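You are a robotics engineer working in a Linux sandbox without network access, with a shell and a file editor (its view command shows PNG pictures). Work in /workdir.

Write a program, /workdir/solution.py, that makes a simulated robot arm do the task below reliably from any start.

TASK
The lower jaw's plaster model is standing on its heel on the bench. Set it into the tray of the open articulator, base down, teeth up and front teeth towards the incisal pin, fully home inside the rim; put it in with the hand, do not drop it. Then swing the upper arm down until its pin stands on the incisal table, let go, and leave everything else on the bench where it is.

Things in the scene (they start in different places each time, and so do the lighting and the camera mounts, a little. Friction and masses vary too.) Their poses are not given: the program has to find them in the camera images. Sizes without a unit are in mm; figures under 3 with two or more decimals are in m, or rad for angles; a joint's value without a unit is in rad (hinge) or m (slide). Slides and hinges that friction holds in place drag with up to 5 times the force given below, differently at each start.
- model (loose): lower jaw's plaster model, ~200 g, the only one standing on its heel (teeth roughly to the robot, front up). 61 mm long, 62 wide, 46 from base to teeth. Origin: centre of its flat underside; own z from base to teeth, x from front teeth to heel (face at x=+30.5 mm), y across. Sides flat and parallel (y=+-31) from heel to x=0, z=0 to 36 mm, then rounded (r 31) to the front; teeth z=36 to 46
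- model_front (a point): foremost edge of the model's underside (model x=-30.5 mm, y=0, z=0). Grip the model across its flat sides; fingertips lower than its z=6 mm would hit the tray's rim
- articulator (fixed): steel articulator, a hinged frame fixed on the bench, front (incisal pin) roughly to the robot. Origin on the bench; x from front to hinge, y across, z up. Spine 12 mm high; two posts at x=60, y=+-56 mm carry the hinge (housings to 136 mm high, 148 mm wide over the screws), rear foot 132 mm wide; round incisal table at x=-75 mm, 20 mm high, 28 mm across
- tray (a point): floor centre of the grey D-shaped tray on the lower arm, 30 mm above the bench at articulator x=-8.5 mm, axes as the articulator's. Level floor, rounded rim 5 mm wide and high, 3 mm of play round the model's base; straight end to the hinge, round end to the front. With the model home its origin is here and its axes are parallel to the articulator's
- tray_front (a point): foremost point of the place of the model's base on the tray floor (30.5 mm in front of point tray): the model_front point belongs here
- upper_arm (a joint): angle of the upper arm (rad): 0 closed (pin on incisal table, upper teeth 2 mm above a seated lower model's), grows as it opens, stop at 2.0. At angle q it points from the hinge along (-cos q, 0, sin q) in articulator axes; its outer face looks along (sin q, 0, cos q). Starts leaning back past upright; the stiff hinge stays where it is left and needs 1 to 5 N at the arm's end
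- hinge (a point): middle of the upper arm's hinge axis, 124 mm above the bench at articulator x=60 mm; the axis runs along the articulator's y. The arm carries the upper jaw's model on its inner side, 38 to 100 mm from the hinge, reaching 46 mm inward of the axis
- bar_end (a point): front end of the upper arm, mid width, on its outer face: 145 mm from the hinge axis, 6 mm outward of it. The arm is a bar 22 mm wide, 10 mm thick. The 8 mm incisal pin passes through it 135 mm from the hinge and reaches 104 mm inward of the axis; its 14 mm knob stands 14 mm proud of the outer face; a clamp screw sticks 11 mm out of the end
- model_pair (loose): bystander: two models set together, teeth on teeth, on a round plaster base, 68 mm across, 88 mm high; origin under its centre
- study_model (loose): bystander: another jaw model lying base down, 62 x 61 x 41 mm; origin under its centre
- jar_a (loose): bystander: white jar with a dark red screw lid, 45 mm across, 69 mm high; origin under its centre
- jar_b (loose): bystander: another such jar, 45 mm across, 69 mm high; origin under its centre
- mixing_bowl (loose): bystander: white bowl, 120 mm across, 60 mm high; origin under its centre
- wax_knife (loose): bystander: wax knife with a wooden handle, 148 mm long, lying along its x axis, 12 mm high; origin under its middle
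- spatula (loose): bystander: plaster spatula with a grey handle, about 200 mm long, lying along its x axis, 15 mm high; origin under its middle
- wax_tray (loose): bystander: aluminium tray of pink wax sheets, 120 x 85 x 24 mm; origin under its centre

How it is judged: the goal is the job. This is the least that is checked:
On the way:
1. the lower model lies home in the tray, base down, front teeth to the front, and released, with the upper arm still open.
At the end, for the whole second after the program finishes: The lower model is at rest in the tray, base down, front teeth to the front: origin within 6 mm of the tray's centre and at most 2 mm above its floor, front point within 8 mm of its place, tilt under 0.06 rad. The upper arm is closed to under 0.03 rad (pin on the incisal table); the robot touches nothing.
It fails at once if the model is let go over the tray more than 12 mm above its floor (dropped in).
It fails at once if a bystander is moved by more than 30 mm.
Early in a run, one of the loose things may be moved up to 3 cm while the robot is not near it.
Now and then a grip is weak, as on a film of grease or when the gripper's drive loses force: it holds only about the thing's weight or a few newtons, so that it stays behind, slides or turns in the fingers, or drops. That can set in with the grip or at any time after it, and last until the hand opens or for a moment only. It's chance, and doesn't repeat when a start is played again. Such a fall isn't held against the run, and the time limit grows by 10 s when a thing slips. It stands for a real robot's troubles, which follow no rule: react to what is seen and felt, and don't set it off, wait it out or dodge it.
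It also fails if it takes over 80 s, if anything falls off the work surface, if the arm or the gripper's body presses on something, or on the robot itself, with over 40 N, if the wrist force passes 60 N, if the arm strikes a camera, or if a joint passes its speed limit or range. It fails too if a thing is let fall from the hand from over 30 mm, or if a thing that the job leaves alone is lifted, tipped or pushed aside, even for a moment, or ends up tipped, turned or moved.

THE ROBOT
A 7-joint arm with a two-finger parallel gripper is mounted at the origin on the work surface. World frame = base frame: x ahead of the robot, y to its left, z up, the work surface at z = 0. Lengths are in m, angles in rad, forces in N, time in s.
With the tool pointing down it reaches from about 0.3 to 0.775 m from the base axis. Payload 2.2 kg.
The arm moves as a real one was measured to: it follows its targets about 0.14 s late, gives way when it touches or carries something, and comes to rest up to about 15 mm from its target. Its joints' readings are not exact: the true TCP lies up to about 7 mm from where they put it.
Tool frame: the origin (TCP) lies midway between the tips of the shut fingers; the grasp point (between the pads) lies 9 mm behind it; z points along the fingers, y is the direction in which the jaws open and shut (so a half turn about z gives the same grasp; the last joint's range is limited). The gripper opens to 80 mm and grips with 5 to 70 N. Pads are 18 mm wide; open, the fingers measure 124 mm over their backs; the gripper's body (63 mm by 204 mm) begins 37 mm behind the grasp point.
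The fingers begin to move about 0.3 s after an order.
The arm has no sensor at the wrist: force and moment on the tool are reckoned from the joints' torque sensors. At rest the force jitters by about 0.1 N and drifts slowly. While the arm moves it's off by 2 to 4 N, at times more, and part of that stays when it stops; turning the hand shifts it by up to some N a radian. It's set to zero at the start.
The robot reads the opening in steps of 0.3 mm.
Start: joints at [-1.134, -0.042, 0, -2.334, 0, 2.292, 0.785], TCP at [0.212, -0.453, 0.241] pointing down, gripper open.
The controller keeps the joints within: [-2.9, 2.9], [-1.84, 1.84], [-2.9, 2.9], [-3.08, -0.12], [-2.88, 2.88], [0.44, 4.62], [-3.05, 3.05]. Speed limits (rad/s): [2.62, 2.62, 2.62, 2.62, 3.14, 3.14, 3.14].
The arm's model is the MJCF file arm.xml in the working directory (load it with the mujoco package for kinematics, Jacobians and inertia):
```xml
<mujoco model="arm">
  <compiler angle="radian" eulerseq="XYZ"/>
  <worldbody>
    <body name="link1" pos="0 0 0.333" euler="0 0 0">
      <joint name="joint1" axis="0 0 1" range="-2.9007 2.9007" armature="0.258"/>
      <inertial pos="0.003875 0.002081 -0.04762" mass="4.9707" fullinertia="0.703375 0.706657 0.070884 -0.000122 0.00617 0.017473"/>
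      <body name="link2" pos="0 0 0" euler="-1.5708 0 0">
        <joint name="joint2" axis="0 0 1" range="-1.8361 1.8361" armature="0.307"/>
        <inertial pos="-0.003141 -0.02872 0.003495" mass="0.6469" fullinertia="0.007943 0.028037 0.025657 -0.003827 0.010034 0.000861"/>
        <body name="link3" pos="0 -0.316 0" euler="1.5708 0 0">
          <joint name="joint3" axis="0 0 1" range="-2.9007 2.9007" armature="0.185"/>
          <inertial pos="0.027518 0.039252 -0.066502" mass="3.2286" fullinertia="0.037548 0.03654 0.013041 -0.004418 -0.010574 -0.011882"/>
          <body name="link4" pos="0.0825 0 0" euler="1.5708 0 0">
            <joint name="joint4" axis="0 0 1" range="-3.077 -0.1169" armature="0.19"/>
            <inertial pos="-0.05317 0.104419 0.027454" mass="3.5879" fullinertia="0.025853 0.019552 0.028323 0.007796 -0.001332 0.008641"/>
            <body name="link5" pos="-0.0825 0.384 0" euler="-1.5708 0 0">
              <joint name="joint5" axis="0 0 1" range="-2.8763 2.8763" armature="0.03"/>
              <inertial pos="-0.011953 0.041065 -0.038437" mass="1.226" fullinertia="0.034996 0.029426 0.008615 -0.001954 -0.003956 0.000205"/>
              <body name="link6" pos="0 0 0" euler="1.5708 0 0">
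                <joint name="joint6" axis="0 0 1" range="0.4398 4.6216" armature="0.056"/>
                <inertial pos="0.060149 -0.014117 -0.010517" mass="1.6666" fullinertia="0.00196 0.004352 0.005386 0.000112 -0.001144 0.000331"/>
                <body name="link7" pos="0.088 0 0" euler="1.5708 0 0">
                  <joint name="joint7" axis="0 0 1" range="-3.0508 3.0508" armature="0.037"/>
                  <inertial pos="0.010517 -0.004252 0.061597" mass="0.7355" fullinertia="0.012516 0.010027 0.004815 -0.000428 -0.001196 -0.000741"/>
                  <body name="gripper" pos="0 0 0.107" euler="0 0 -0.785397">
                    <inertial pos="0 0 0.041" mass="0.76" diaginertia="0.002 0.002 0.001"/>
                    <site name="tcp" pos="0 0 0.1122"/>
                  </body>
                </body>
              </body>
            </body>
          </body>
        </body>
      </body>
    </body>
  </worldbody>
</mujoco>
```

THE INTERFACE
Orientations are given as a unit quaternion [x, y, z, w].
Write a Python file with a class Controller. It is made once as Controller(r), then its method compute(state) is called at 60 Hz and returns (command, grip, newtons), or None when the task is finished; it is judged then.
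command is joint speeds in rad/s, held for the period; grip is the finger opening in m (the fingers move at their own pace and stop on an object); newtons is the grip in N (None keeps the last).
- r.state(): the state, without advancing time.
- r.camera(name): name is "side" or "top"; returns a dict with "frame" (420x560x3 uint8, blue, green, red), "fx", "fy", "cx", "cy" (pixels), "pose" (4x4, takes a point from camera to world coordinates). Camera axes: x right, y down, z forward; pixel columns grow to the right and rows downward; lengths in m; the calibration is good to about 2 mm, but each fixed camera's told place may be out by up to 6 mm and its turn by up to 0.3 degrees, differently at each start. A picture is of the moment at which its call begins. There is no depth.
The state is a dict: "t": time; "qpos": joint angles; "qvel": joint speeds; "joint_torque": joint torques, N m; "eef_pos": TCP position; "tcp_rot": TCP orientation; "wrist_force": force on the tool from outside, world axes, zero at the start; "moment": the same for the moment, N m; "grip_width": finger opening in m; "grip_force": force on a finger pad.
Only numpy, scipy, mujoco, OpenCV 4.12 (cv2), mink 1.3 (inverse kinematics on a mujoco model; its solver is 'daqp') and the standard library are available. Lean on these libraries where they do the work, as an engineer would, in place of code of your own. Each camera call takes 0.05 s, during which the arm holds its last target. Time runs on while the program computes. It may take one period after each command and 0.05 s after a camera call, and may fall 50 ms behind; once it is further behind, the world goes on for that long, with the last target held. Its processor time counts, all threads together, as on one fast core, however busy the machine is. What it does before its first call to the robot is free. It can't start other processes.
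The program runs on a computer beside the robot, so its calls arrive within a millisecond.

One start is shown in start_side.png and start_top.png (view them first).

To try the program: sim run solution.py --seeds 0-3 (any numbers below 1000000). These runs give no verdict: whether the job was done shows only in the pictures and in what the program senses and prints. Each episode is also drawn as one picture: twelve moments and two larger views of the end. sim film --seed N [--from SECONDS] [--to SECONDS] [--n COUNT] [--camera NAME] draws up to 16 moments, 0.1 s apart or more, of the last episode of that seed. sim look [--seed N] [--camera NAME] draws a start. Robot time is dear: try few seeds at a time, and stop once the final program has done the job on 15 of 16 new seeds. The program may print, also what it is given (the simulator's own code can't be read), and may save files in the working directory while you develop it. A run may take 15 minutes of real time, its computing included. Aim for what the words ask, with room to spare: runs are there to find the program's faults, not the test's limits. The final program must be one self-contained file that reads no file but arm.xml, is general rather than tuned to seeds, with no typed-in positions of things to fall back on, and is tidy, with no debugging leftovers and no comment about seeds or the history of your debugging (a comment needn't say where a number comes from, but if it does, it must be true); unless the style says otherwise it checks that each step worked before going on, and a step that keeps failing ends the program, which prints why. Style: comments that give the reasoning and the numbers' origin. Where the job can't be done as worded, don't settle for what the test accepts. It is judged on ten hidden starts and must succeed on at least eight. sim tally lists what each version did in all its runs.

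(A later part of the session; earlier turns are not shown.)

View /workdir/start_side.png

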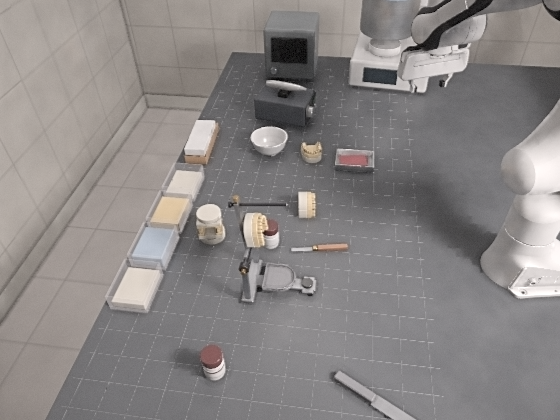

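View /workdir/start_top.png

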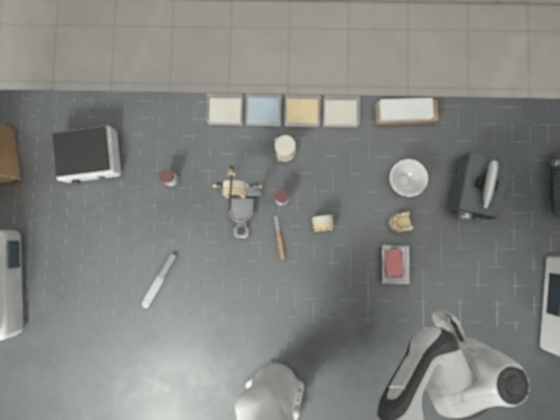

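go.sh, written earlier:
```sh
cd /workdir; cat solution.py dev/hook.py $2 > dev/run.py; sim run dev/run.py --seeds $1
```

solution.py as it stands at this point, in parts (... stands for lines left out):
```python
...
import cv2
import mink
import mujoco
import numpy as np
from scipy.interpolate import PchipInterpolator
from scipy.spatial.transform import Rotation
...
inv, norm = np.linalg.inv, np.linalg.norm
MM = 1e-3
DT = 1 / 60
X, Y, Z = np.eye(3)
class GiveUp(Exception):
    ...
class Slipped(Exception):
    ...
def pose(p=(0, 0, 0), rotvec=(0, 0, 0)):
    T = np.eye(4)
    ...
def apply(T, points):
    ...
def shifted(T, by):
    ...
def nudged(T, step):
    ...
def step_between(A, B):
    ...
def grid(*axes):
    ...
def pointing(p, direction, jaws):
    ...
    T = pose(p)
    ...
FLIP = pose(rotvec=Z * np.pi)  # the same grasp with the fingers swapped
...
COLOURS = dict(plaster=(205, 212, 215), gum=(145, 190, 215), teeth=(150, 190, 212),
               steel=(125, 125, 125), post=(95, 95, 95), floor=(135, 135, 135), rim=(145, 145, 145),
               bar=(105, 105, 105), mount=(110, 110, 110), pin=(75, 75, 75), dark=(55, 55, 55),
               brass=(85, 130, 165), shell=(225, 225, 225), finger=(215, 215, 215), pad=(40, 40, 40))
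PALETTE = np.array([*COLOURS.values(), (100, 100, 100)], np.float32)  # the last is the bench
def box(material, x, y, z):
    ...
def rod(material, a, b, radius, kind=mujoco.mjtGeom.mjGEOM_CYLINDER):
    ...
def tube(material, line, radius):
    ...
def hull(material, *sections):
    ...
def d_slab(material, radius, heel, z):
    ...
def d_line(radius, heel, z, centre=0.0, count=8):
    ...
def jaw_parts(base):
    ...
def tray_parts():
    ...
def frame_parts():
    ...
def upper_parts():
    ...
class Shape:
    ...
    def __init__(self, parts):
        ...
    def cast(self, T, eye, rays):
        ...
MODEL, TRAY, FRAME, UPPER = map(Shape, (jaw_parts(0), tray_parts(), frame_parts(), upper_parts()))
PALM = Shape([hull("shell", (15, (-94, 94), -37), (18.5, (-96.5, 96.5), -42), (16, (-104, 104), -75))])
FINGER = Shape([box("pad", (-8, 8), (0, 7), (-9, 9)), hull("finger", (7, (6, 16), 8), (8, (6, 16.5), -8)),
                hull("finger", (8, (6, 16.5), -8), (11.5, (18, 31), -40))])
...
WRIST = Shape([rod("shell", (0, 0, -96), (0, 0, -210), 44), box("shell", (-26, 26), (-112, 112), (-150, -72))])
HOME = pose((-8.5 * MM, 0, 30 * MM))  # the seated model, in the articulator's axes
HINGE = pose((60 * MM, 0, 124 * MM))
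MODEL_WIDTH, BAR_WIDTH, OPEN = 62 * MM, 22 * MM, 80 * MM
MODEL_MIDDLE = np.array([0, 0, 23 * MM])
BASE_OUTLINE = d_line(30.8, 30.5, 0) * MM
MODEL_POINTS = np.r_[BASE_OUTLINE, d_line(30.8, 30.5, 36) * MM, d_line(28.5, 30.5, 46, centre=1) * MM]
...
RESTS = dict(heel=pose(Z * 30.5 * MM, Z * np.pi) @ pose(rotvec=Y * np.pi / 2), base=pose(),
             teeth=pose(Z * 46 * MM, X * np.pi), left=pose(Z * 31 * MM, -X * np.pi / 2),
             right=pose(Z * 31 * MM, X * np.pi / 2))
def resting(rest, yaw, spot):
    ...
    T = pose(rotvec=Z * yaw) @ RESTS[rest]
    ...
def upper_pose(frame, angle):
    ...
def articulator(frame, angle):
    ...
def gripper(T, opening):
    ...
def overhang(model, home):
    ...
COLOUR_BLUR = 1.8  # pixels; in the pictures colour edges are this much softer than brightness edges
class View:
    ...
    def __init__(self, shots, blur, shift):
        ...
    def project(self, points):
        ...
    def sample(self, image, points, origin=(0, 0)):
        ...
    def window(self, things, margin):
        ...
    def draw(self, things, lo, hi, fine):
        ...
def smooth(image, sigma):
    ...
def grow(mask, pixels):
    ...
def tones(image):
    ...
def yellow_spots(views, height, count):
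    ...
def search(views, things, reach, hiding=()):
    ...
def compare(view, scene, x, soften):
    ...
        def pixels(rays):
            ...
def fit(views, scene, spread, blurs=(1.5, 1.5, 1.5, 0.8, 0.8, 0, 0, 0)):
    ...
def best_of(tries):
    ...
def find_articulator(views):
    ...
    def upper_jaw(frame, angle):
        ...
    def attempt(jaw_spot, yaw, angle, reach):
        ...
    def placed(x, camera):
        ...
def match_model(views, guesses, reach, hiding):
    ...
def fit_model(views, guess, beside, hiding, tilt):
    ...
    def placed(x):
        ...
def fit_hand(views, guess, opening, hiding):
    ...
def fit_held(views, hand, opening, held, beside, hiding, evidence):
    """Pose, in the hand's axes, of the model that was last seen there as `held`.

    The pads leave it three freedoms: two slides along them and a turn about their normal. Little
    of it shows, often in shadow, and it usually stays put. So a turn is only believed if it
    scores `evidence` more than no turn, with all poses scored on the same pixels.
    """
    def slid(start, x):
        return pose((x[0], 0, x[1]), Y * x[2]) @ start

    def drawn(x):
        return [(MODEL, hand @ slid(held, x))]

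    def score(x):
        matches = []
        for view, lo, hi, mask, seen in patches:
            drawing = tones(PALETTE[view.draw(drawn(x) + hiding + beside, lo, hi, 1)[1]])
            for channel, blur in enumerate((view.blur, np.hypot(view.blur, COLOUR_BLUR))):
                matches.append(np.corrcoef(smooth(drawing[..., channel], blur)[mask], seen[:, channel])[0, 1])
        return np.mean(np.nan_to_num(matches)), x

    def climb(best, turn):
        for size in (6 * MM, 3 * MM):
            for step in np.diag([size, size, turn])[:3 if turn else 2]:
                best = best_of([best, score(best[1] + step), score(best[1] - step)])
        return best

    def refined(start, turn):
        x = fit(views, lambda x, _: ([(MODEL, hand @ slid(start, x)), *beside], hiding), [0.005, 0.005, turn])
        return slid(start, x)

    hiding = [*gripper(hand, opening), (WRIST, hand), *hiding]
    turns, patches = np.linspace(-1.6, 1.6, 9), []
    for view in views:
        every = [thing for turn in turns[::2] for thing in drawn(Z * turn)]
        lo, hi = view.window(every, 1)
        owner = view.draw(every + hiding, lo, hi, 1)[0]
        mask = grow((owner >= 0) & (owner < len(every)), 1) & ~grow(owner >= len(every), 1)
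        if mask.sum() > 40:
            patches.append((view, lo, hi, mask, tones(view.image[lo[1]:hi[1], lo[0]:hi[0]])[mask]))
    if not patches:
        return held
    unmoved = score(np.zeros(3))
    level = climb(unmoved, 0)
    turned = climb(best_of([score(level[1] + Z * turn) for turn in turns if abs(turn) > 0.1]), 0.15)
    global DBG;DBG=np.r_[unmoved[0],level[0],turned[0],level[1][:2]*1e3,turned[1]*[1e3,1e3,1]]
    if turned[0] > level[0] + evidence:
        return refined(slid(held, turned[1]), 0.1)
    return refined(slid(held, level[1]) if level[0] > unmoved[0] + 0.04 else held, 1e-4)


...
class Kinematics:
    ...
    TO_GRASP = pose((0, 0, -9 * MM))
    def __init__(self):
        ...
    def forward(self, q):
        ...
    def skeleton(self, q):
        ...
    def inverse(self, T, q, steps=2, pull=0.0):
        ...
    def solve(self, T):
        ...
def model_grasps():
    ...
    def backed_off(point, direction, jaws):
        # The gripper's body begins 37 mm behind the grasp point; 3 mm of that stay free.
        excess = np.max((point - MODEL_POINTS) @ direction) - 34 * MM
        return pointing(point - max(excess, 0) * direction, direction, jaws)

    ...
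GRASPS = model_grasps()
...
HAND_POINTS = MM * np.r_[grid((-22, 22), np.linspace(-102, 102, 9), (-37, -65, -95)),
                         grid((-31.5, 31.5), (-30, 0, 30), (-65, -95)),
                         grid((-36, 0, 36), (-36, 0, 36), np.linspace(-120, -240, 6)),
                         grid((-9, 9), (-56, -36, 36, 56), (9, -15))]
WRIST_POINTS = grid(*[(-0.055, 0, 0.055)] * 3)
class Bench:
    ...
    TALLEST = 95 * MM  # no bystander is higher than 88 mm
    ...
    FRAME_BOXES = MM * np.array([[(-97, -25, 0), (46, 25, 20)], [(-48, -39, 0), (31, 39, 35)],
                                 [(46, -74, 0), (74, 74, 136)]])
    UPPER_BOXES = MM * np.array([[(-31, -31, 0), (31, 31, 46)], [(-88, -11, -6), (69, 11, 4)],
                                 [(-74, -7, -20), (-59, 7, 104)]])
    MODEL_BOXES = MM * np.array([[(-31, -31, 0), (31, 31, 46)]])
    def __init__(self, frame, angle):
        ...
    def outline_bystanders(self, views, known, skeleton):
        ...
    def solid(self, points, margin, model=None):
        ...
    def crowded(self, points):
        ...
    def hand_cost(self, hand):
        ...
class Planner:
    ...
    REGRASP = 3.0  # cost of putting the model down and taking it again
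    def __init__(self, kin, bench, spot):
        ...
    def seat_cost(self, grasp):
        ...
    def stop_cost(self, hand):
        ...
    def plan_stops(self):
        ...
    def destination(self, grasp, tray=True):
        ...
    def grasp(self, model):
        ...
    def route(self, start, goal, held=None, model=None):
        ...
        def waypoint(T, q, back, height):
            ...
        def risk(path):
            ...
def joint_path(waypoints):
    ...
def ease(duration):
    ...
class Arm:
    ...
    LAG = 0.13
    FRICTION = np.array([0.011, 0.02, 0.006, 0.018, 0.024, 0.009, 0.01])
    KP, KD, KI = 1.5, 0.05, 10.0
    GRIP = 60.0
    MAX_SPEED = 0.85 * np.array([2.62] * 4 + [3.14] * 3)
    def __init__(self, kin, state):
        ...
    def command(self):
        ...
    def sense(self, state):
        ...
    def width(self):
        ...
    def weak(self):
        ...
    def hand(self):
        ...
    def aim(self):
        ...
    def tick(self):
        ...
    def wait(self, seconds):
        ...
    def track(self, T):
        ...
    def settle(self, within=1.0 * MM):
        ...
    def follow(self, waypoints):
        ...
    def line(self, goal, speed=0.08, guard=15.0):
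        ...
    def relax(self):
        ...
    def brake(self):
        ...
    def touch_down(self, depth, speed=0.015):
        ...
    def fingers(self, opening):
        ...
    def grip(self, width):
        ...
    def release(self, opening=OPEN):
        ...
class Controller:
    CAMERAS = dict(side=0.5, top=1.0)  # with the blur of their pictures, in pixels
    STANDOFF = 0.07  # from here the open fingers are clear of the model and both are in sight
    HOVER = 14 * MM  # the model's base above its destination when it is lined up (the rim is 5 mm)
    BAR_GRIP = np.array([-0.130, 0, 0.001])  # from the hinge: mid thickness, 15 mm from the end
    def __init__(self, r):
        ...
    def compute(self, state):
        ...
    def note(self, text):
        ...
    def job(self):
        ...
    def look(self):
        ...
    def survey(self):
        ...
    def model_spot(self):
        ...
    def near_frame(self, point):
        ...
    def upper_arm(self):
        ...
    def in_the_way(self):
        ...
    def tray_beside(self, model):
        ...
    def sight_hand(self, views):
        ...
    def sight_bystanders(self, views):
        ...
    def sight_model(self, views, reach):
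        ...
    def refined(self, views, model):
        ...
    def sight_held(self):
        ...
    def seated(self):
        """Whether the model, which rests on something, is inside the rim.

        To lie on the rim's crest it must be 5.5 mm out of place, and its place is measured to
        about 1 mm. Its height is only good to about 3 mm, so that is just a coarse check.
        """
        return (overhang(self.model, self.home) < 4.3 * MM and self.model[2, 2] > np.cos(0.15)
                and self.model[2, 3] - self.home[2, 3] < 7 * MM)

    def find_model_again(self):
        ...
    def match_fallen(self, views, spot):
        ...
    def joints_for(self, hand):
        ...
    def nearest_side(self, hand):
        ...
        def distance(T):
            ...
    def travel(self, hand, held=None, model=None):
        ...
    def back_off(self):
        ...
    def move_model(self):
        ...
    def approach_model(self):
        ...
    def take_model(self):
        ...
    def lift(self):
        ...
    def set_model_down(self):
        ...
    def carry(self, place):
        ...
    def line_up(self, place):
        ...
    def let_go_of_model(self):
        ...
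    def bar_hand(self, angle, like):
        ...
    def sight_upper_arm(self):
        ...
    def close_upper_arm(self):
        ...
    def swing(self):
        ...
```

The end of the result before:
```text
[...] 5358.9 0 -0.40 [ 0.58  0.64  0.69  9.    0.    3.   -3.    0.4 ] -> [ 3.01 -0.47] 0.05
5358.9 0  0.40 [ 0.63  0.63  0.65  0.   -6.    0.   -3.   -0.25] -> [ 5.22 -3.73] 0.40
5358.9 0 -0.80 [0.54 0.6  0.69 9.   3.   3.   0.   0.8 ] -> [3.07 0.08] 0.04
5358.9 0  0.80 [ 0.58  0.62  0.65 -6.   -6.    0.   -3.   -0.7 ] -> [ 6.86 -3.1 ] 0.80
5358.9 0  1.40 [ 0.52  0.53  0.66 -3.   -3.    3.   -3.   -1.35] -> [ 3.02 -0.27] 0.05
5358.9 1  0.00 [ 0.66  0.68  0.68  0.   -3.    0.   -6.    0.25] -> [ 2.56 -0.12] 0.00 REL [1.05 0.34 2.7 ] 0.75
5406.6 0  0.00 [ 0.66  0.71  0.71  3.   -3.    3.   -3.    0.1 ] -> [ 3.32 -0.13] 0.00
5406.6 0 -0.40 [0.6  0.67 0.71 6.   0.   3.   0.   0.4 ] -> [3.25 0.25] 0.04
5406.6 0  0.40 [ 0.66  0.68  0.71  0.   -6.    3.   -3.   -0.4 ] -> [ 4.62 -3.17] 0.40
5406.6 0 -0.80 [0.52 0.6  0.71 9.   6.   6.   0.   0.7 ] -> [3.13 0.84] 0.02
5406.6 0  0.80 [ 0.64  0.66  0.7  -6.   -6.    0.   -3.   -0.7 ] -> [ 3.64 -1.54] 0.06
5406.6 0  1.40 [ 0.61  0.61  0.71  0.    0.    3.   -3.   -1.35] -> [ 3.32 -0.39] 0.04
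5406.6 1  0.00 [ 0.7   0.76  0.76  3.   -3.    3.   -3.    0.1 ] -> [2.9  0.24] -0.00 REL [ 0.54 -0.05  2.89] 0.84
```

```bash
cd /workdir; sed -i 's/3 mm of that stay free/4 mm of that stay free/; s/- 34 \* MM/- 33 * MM/; s/self.home\[2, 3\] < 7 \* MM/self.home[2, 3] < 8 * MM/; s/unmoved\[0\] + 0.04/unmoved[0] + 0.08/' solution.py
cat > dev/inj.py <<'E'

_C2=Controller
class Controller(_C2):
    def __init__(s,r):
        super().__init__(r)
        L=open('/workdir/dev/inj.txt').read().split();s.when=float(L[0]);open('/workdir/dev/inj.txt','w').write(' '.join(L[1:]));s.n=0;print('INJECT at',s.when)
    def compute(s,st):
        o=super().compute(st)
        if o is None: return o
        if s.n or s.arm.holding: s.n+=1
        if s.when<s.n/60<s.when+.25: o=(o[0],.072,o[2])
        return o
E
bash dev/go.sh 6 | grep -v -e fit_hand -e drawn; echo "2.0 2.6 3.4" > dev/inj.txt;  for s in 12 13 14; do bash dev/go.sh $s dev/inj.py | grep -v -e fit_hand ; done
```

```text
seed 6: ran (53.42 s, 6.33 s of it while the program computed)
  peaks (forces smoothed over 0.04 s; joint_speed as a share of its limit): {'wrist_N': 18.44, 'joint_speed': 0.79}
  printed:
          [0.0] match_model 0.89
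          [0.0] fit_model [ 609.2 -148.7   32.1]
          [5.2] match_model 0.90
          [5.2] fit_model rel [  59.2 -293.8    2.2] [ 221.     2.5 -221.1] over 293.6
          [13.9] fit_held d [ 5.5  0.  -3.8] [ 0. -0.  0.] grasp [ 9.2  0.  30.2] rel [-47.8  -4.2  24.1] [-0.2 -0.   0.2] over 47.7 [ 0.53  0.63  0.62  6.   -6.    3.   -6.    0.25]
          [15.6] fit_held d [ 1.3  0.  -0.2] [0. 0. 0.] grasp [10.2  0.  31. ] rel [-0.   1.  13.1] [ 0.2 -0.2 -0.3] over 0.8 [0.67 0.68 0.67 3.   0.   3.   0.   0.1 ]
          [18.1] fit_held d [-1.2  0.  -0. ] [0. 0. 0.] grasp [ 9.4  0.  30.1] rel [1.2 0.4 0.7] [ 0.1 -0.6  0. ] over 1.2 [0.72 0.72 0.72 0.   0.   0.   0.   0.1 ]
          [20.7] match_model 0.74
          [20.7] fit_model rel [4.3 1.9 1.5] [ 2.9 -9.2  1.1] over 4.6
          [23.6] match_model 0.75
          [23.6] fit_model rel [3.3 1.8 2.5] [ 1.7 -7.1  0.9] over 3.5
          [29.4] fit_held d [-1.1  0.  -0.4] [ 0. -0.  0.] grasp [ 4.   0.  29.8] rel [-42.1  -1.4  32.5] [-0.2  0.6 -0.1] over 41.9 [ 0.67  0.68  0.67 -3.    0.    0.    0.   -0.1 ]
          [31.5] fit_held d [-0.4  0.   0.5] [-0. -0.  0.] grasp [ 3.9  0.  30.4] rel [ 0.5 -0.7 12.2] [-0.1 -0.3  0. ] over 0.5 [ 0.69  0.69  0.69  0.    0.    0.   -3.   -0.1 ]
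          [34.5] fit_held d [0.  0.  0.7] [-0. -0.  0.] grasp [ 3.3  0.  30.9] rel [1.1 0.3 2.1] [ 0.1 -0.6 -0.2] over 1.1 [ 0.68  0.68  0.67  0.    0.    0.   -3.   -0.25]
          [37.1] match_model 0.74
          [37.1] fit_model rel [1.7 2.2 3.2] [ 2.9 -8.9  0.4] over 2.0
     37.1 s  the model is home
     51.6 s  the upper arm stands at -0.007 rad
     51.6 s  the upper arm is closed
    data/run1799226550.0.pk
1 run
seed 12: stopped at 80.00 s: out of time (80.0 s, 11.4 s of it while the program computed)
  peaks (forces smoothed over 0.04 s; joint_speed as a share of its limit): {'wrist_N': 20.68, 'joint_speed': 0.86}
  printed:
    INJECT at 2.0
          [0.0] match_model 0.84
          [0.0] fit_model [559.3 200.4  33.9]
          [5.9] match_model 0.83
          [5.9] fit_model rel [-59.5 372.7   4. ] [ 220.8    3.  -220.6] over 377.0
     11.2 s  the model slipped
          [18.3] match_model 0.79
          [18.3] match_model 0.82
          [18.3] match_model 0.55
          [18.3] fit_model rel [-90.9 387.3 -28.9] [  -0.1   -0.  -221. ] over 397.5
          [18.3] fit_model rel [-90.8 387.2 -28.8] [  -0.2   -0.  -221.1] over 397.5
          [24.0] match_model 0.52
     24.0 s  the model is not where it was
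          [29.6] match_model 0.82
          [29.6] match_model 0.79
          [29.6] match_model 0.56
          [29.6] fit_model rel [-90.8 387.2 -28.8] [  -0.1   -0.  -221.5] over 397.4
          [29.6] fit_model rel [-90.8 387.2 -28.7] [  -0.2   -0.  -221.7] over 397.4
          [35.3] match_model 0.53
     35.3 s  the model is not where it was
          [42.8] match_model 0.83
          [42.8] match_model 0.79
          [42.8] match_model 0.56
          [42.8] fit_model rel [-90.9 387.3 -28.8] [  -0.1   -0.  -220.9] over 397.5
          [42.8] fit_model rel [-90.9 387.3 -28.7] [  -0.2   -0.  -220.8] over 397.5
          [48.5] match_model 0.47
     48.5 s  the model is not where it was
          [56.1] match_model 0.83
          [56.1] match_model 0.80
          [56.1] match_model 0.56
          [56.1] fit_model rel [-90.8 387.2 -28.9] [  -0.1   -0.  -220.8] over 397.4
          [56.1] fit_model rel [-90.8 387.2 -28.9] [  -0.2   -0.  -220.8] over 397.4
          [62.7] match_model 0.45
     62.7 s  the model is not where it was
          [69.9] match_model 0.83
          [69.9] match_model 0.80
          [69.9] match_model 0.55
          [69.9] fit_model rel [-90.8 387.2 -28.9] [  -0.1   -0.  -221. ] over 397.5
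          [69.9] fit_model rel [-90.8 387.3 -28.8] [  -0.2   -0.  -220.9] over 397.5
          [75.7] match_model 0.45
     75.7 s  the model is not where it was
    data/run1799226720.1.pk
seed 12 drawn, picture: /workdir/pics/film_34_12.png
1 run
seed 13: ran (79.44 s, 8.82 s of it while the program computed)
  peaks (forces smoothed over 0.04 s; joint_speed as a share of its limit): {'wrist_N': 28.48, 'joint_speed': 0.78}
  printed:
    INJECT at 2.6
          [0.0] match_model 0.85
          [0.0] fit_model [601.7 192.8  34.9]
          [7.5] match_model 0.84
          [7.5] fit_model rel [ 22.6 291.5   5.3] [-217.6   10.   217.6] over 291.2
          [8.7] match_model 0.82
          [8.7] fit_model rel [ 22.5 291.6   5.2] [-217.7    9.7  217.7] over 291.3
     14.6 s  the model slipped
          [20.6] match_model 0.87
          [20.6] match_model 0.57
          [20.6] match_model 0.58
          [20.6] fit_model rel [-65.9 309.5   3.7] [155.9 -21.5 -21.4] over 300.9
          [20.6] fit_model rel [-66.1 309.5   4.3] [155.8 -22.  -21.8] over 301.0
          [25.5] match_model 0.85
          [25.5] fit_model rel [-66.2 309.5   4.4] [155.8 -22.  -21.7] over 301.1
          [38.2] fit_held d [0.6 0.  1.2] [ 0. -0.  0.] grasp [ 0.   5.8 23.8] rel [-33.1 301.4  13.5] [ 0.  -0.1 45.4] over 312.0 [0.76 0.8  0.81 3.   3.   3.   3.   0.1 ]
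          [44.9] match_model 0.88
          [44.9] match_model 0.88
          [44.9] match_model 0.57
          [44.9] fit_model rel [-35.8 302.9 -27.2] [-0.   0.  44.9] over 313.5
          [44.9] fit_model rel [-35.8 302.8 -27. ] [-0.   0.  44.9] over 313.5
          [49.2] match_model 0.87
          [49.2] fit_model rel [-35.7 303.  -26.8] [-0.1  0.1 44.7] over 313.6
          [54.9] fit_held d [ 1.1  0.  -0.6] [0. 0. 0.] grasp [ 3.  -0.  28.3] rel [-39.1   0.3  31.8] [ 0.3 -0.   0. ] over 38.9 [ 0.84  0.84  0.84  3.    0.    3.    0.   -0.1 ]
          [57.0] fit_held d [-0.7  0.   0.5] [-0. -0. -0.] grasp [ 3.1  0.  29.1] rel [-0.   0.9 13.5] [-0.  -0.3  0.1] over 0.7 [ 0.84  0.84  0.81  0.    0.    6.   -3.   -0.4 ]
          [60.0] fit_held d [ 0.2  0.  -0.9] [-0. -0. -0.] grasp [ 3.6 -0.  28.3] rel [0.6 0.3 1.2] [ 0.1 -0.5  0.2] over 0.7 [ 0.83  0.83  0.81  0.    0.    6.   -3.   -0.4 ]
          [62.8] match_model 0.86
          [62.8] fit_model rel [0.3 0.6 1.8] [-0.7  0.4  0.8] over 0.7
     62.8 s  the model is home
     77.5 s  the upper arm stands at 0.002 rad
     77.5 s  the upper arm is closed
    data/run1799226870.6.pk
seed 13 drawn, picture: /workdir/pics/film_35_13.png
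1 run
seed 14: ran (55.78 s, 4.26 s of it while the program computed)
  peaks (forces smoothed over 0.04 s; joint_speed as a share of its limit): {'wrist_N': 21.89, 'joint_speed': 0.8}
  printed:
    INJECT at 3.4
          [0.0] match_model 0.85
          [0.0] fit_model [601.1 152.7  33.6]
          [4.4] match_model 0.82
          [4.4] fit_model rel [ 77.2 298.7   3.7] [-219.6    5.9  219.4] over 298.4
     11.2 s  the model slipped
          [17.5] match_model 0.82
          [17.5] match_model 0.82
          [17.5] match_model 0.59
          [17.5] fit_model rel [ 18.9 288.2 -28.3] [  -0.    -0.  -148.9] over 287.9
          [17.5] fit_model rel [ 18.9 288.2 -28.2] [  -0.1   -0.1 -149. ] over 288.0
          [21.4] match_model 0.75
          [21.4] fit_model rel [ 18.9 285.7 -33.3] [  -0.1   -0.1 -148.7] over 285.4
          [31.4] fit_held d [-2.9  0.  -3.5] [0. 0. 0.] grasp [ 2.3  0.  25. ] rel [-34.9   2.4  38.8] [-0.2 -0.1  0.5] over 34.8 [ 0.79  0.84  0.83 -3.   -3.   -9.   -6.    0.4 ]
          [33.3] fit_held d [-0.5  0.   0.4] [0. 0. 0.] grasp [ 1.7  0.  25. ] rel [ 0.4  2.9 16.9] [-0.1 -0.3  0.1] over 2.8 [ 0.79  0.79  0.78  0.    0.    0.   -3.    0.25]
          [35.0] fit_held d [0.5 0.  0.4] [0. 0. 0.] grasp [ 1.7  0.  25.6] rel [-0.2 -0.2 13.1] [ 0.1  0.2 -0.1] over 0.1 [ 0.77  0.77  0.77  0.    0.   -3.   -6.    0.25]
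          [36.9] fit_held d [1. 0. 0.] [0. 0. 0.] grasp [ 2.4  0.  26.3] rel [-0.  -0.2  1.5] [-0.2 -0.5  0.1] over -0.0 [ 0.76  0.77  0.77  0.   -3.    0.   -3.    0.25]
          [39.5] match_model 0.80
          [39.5] fit_model rel [ 0.2 -1.8  0.3] [ 1.   0.5 -3.5] over 2.7
     39.5 s  the model is home
     54.0 s  the upper arm stands at -0.007 rad
     54.0 s  the upper arm is closed
    data/run1799226997.7.pk
seed 14 drawn, picture: /workdir/pics/film_36_14.png
1 run
```

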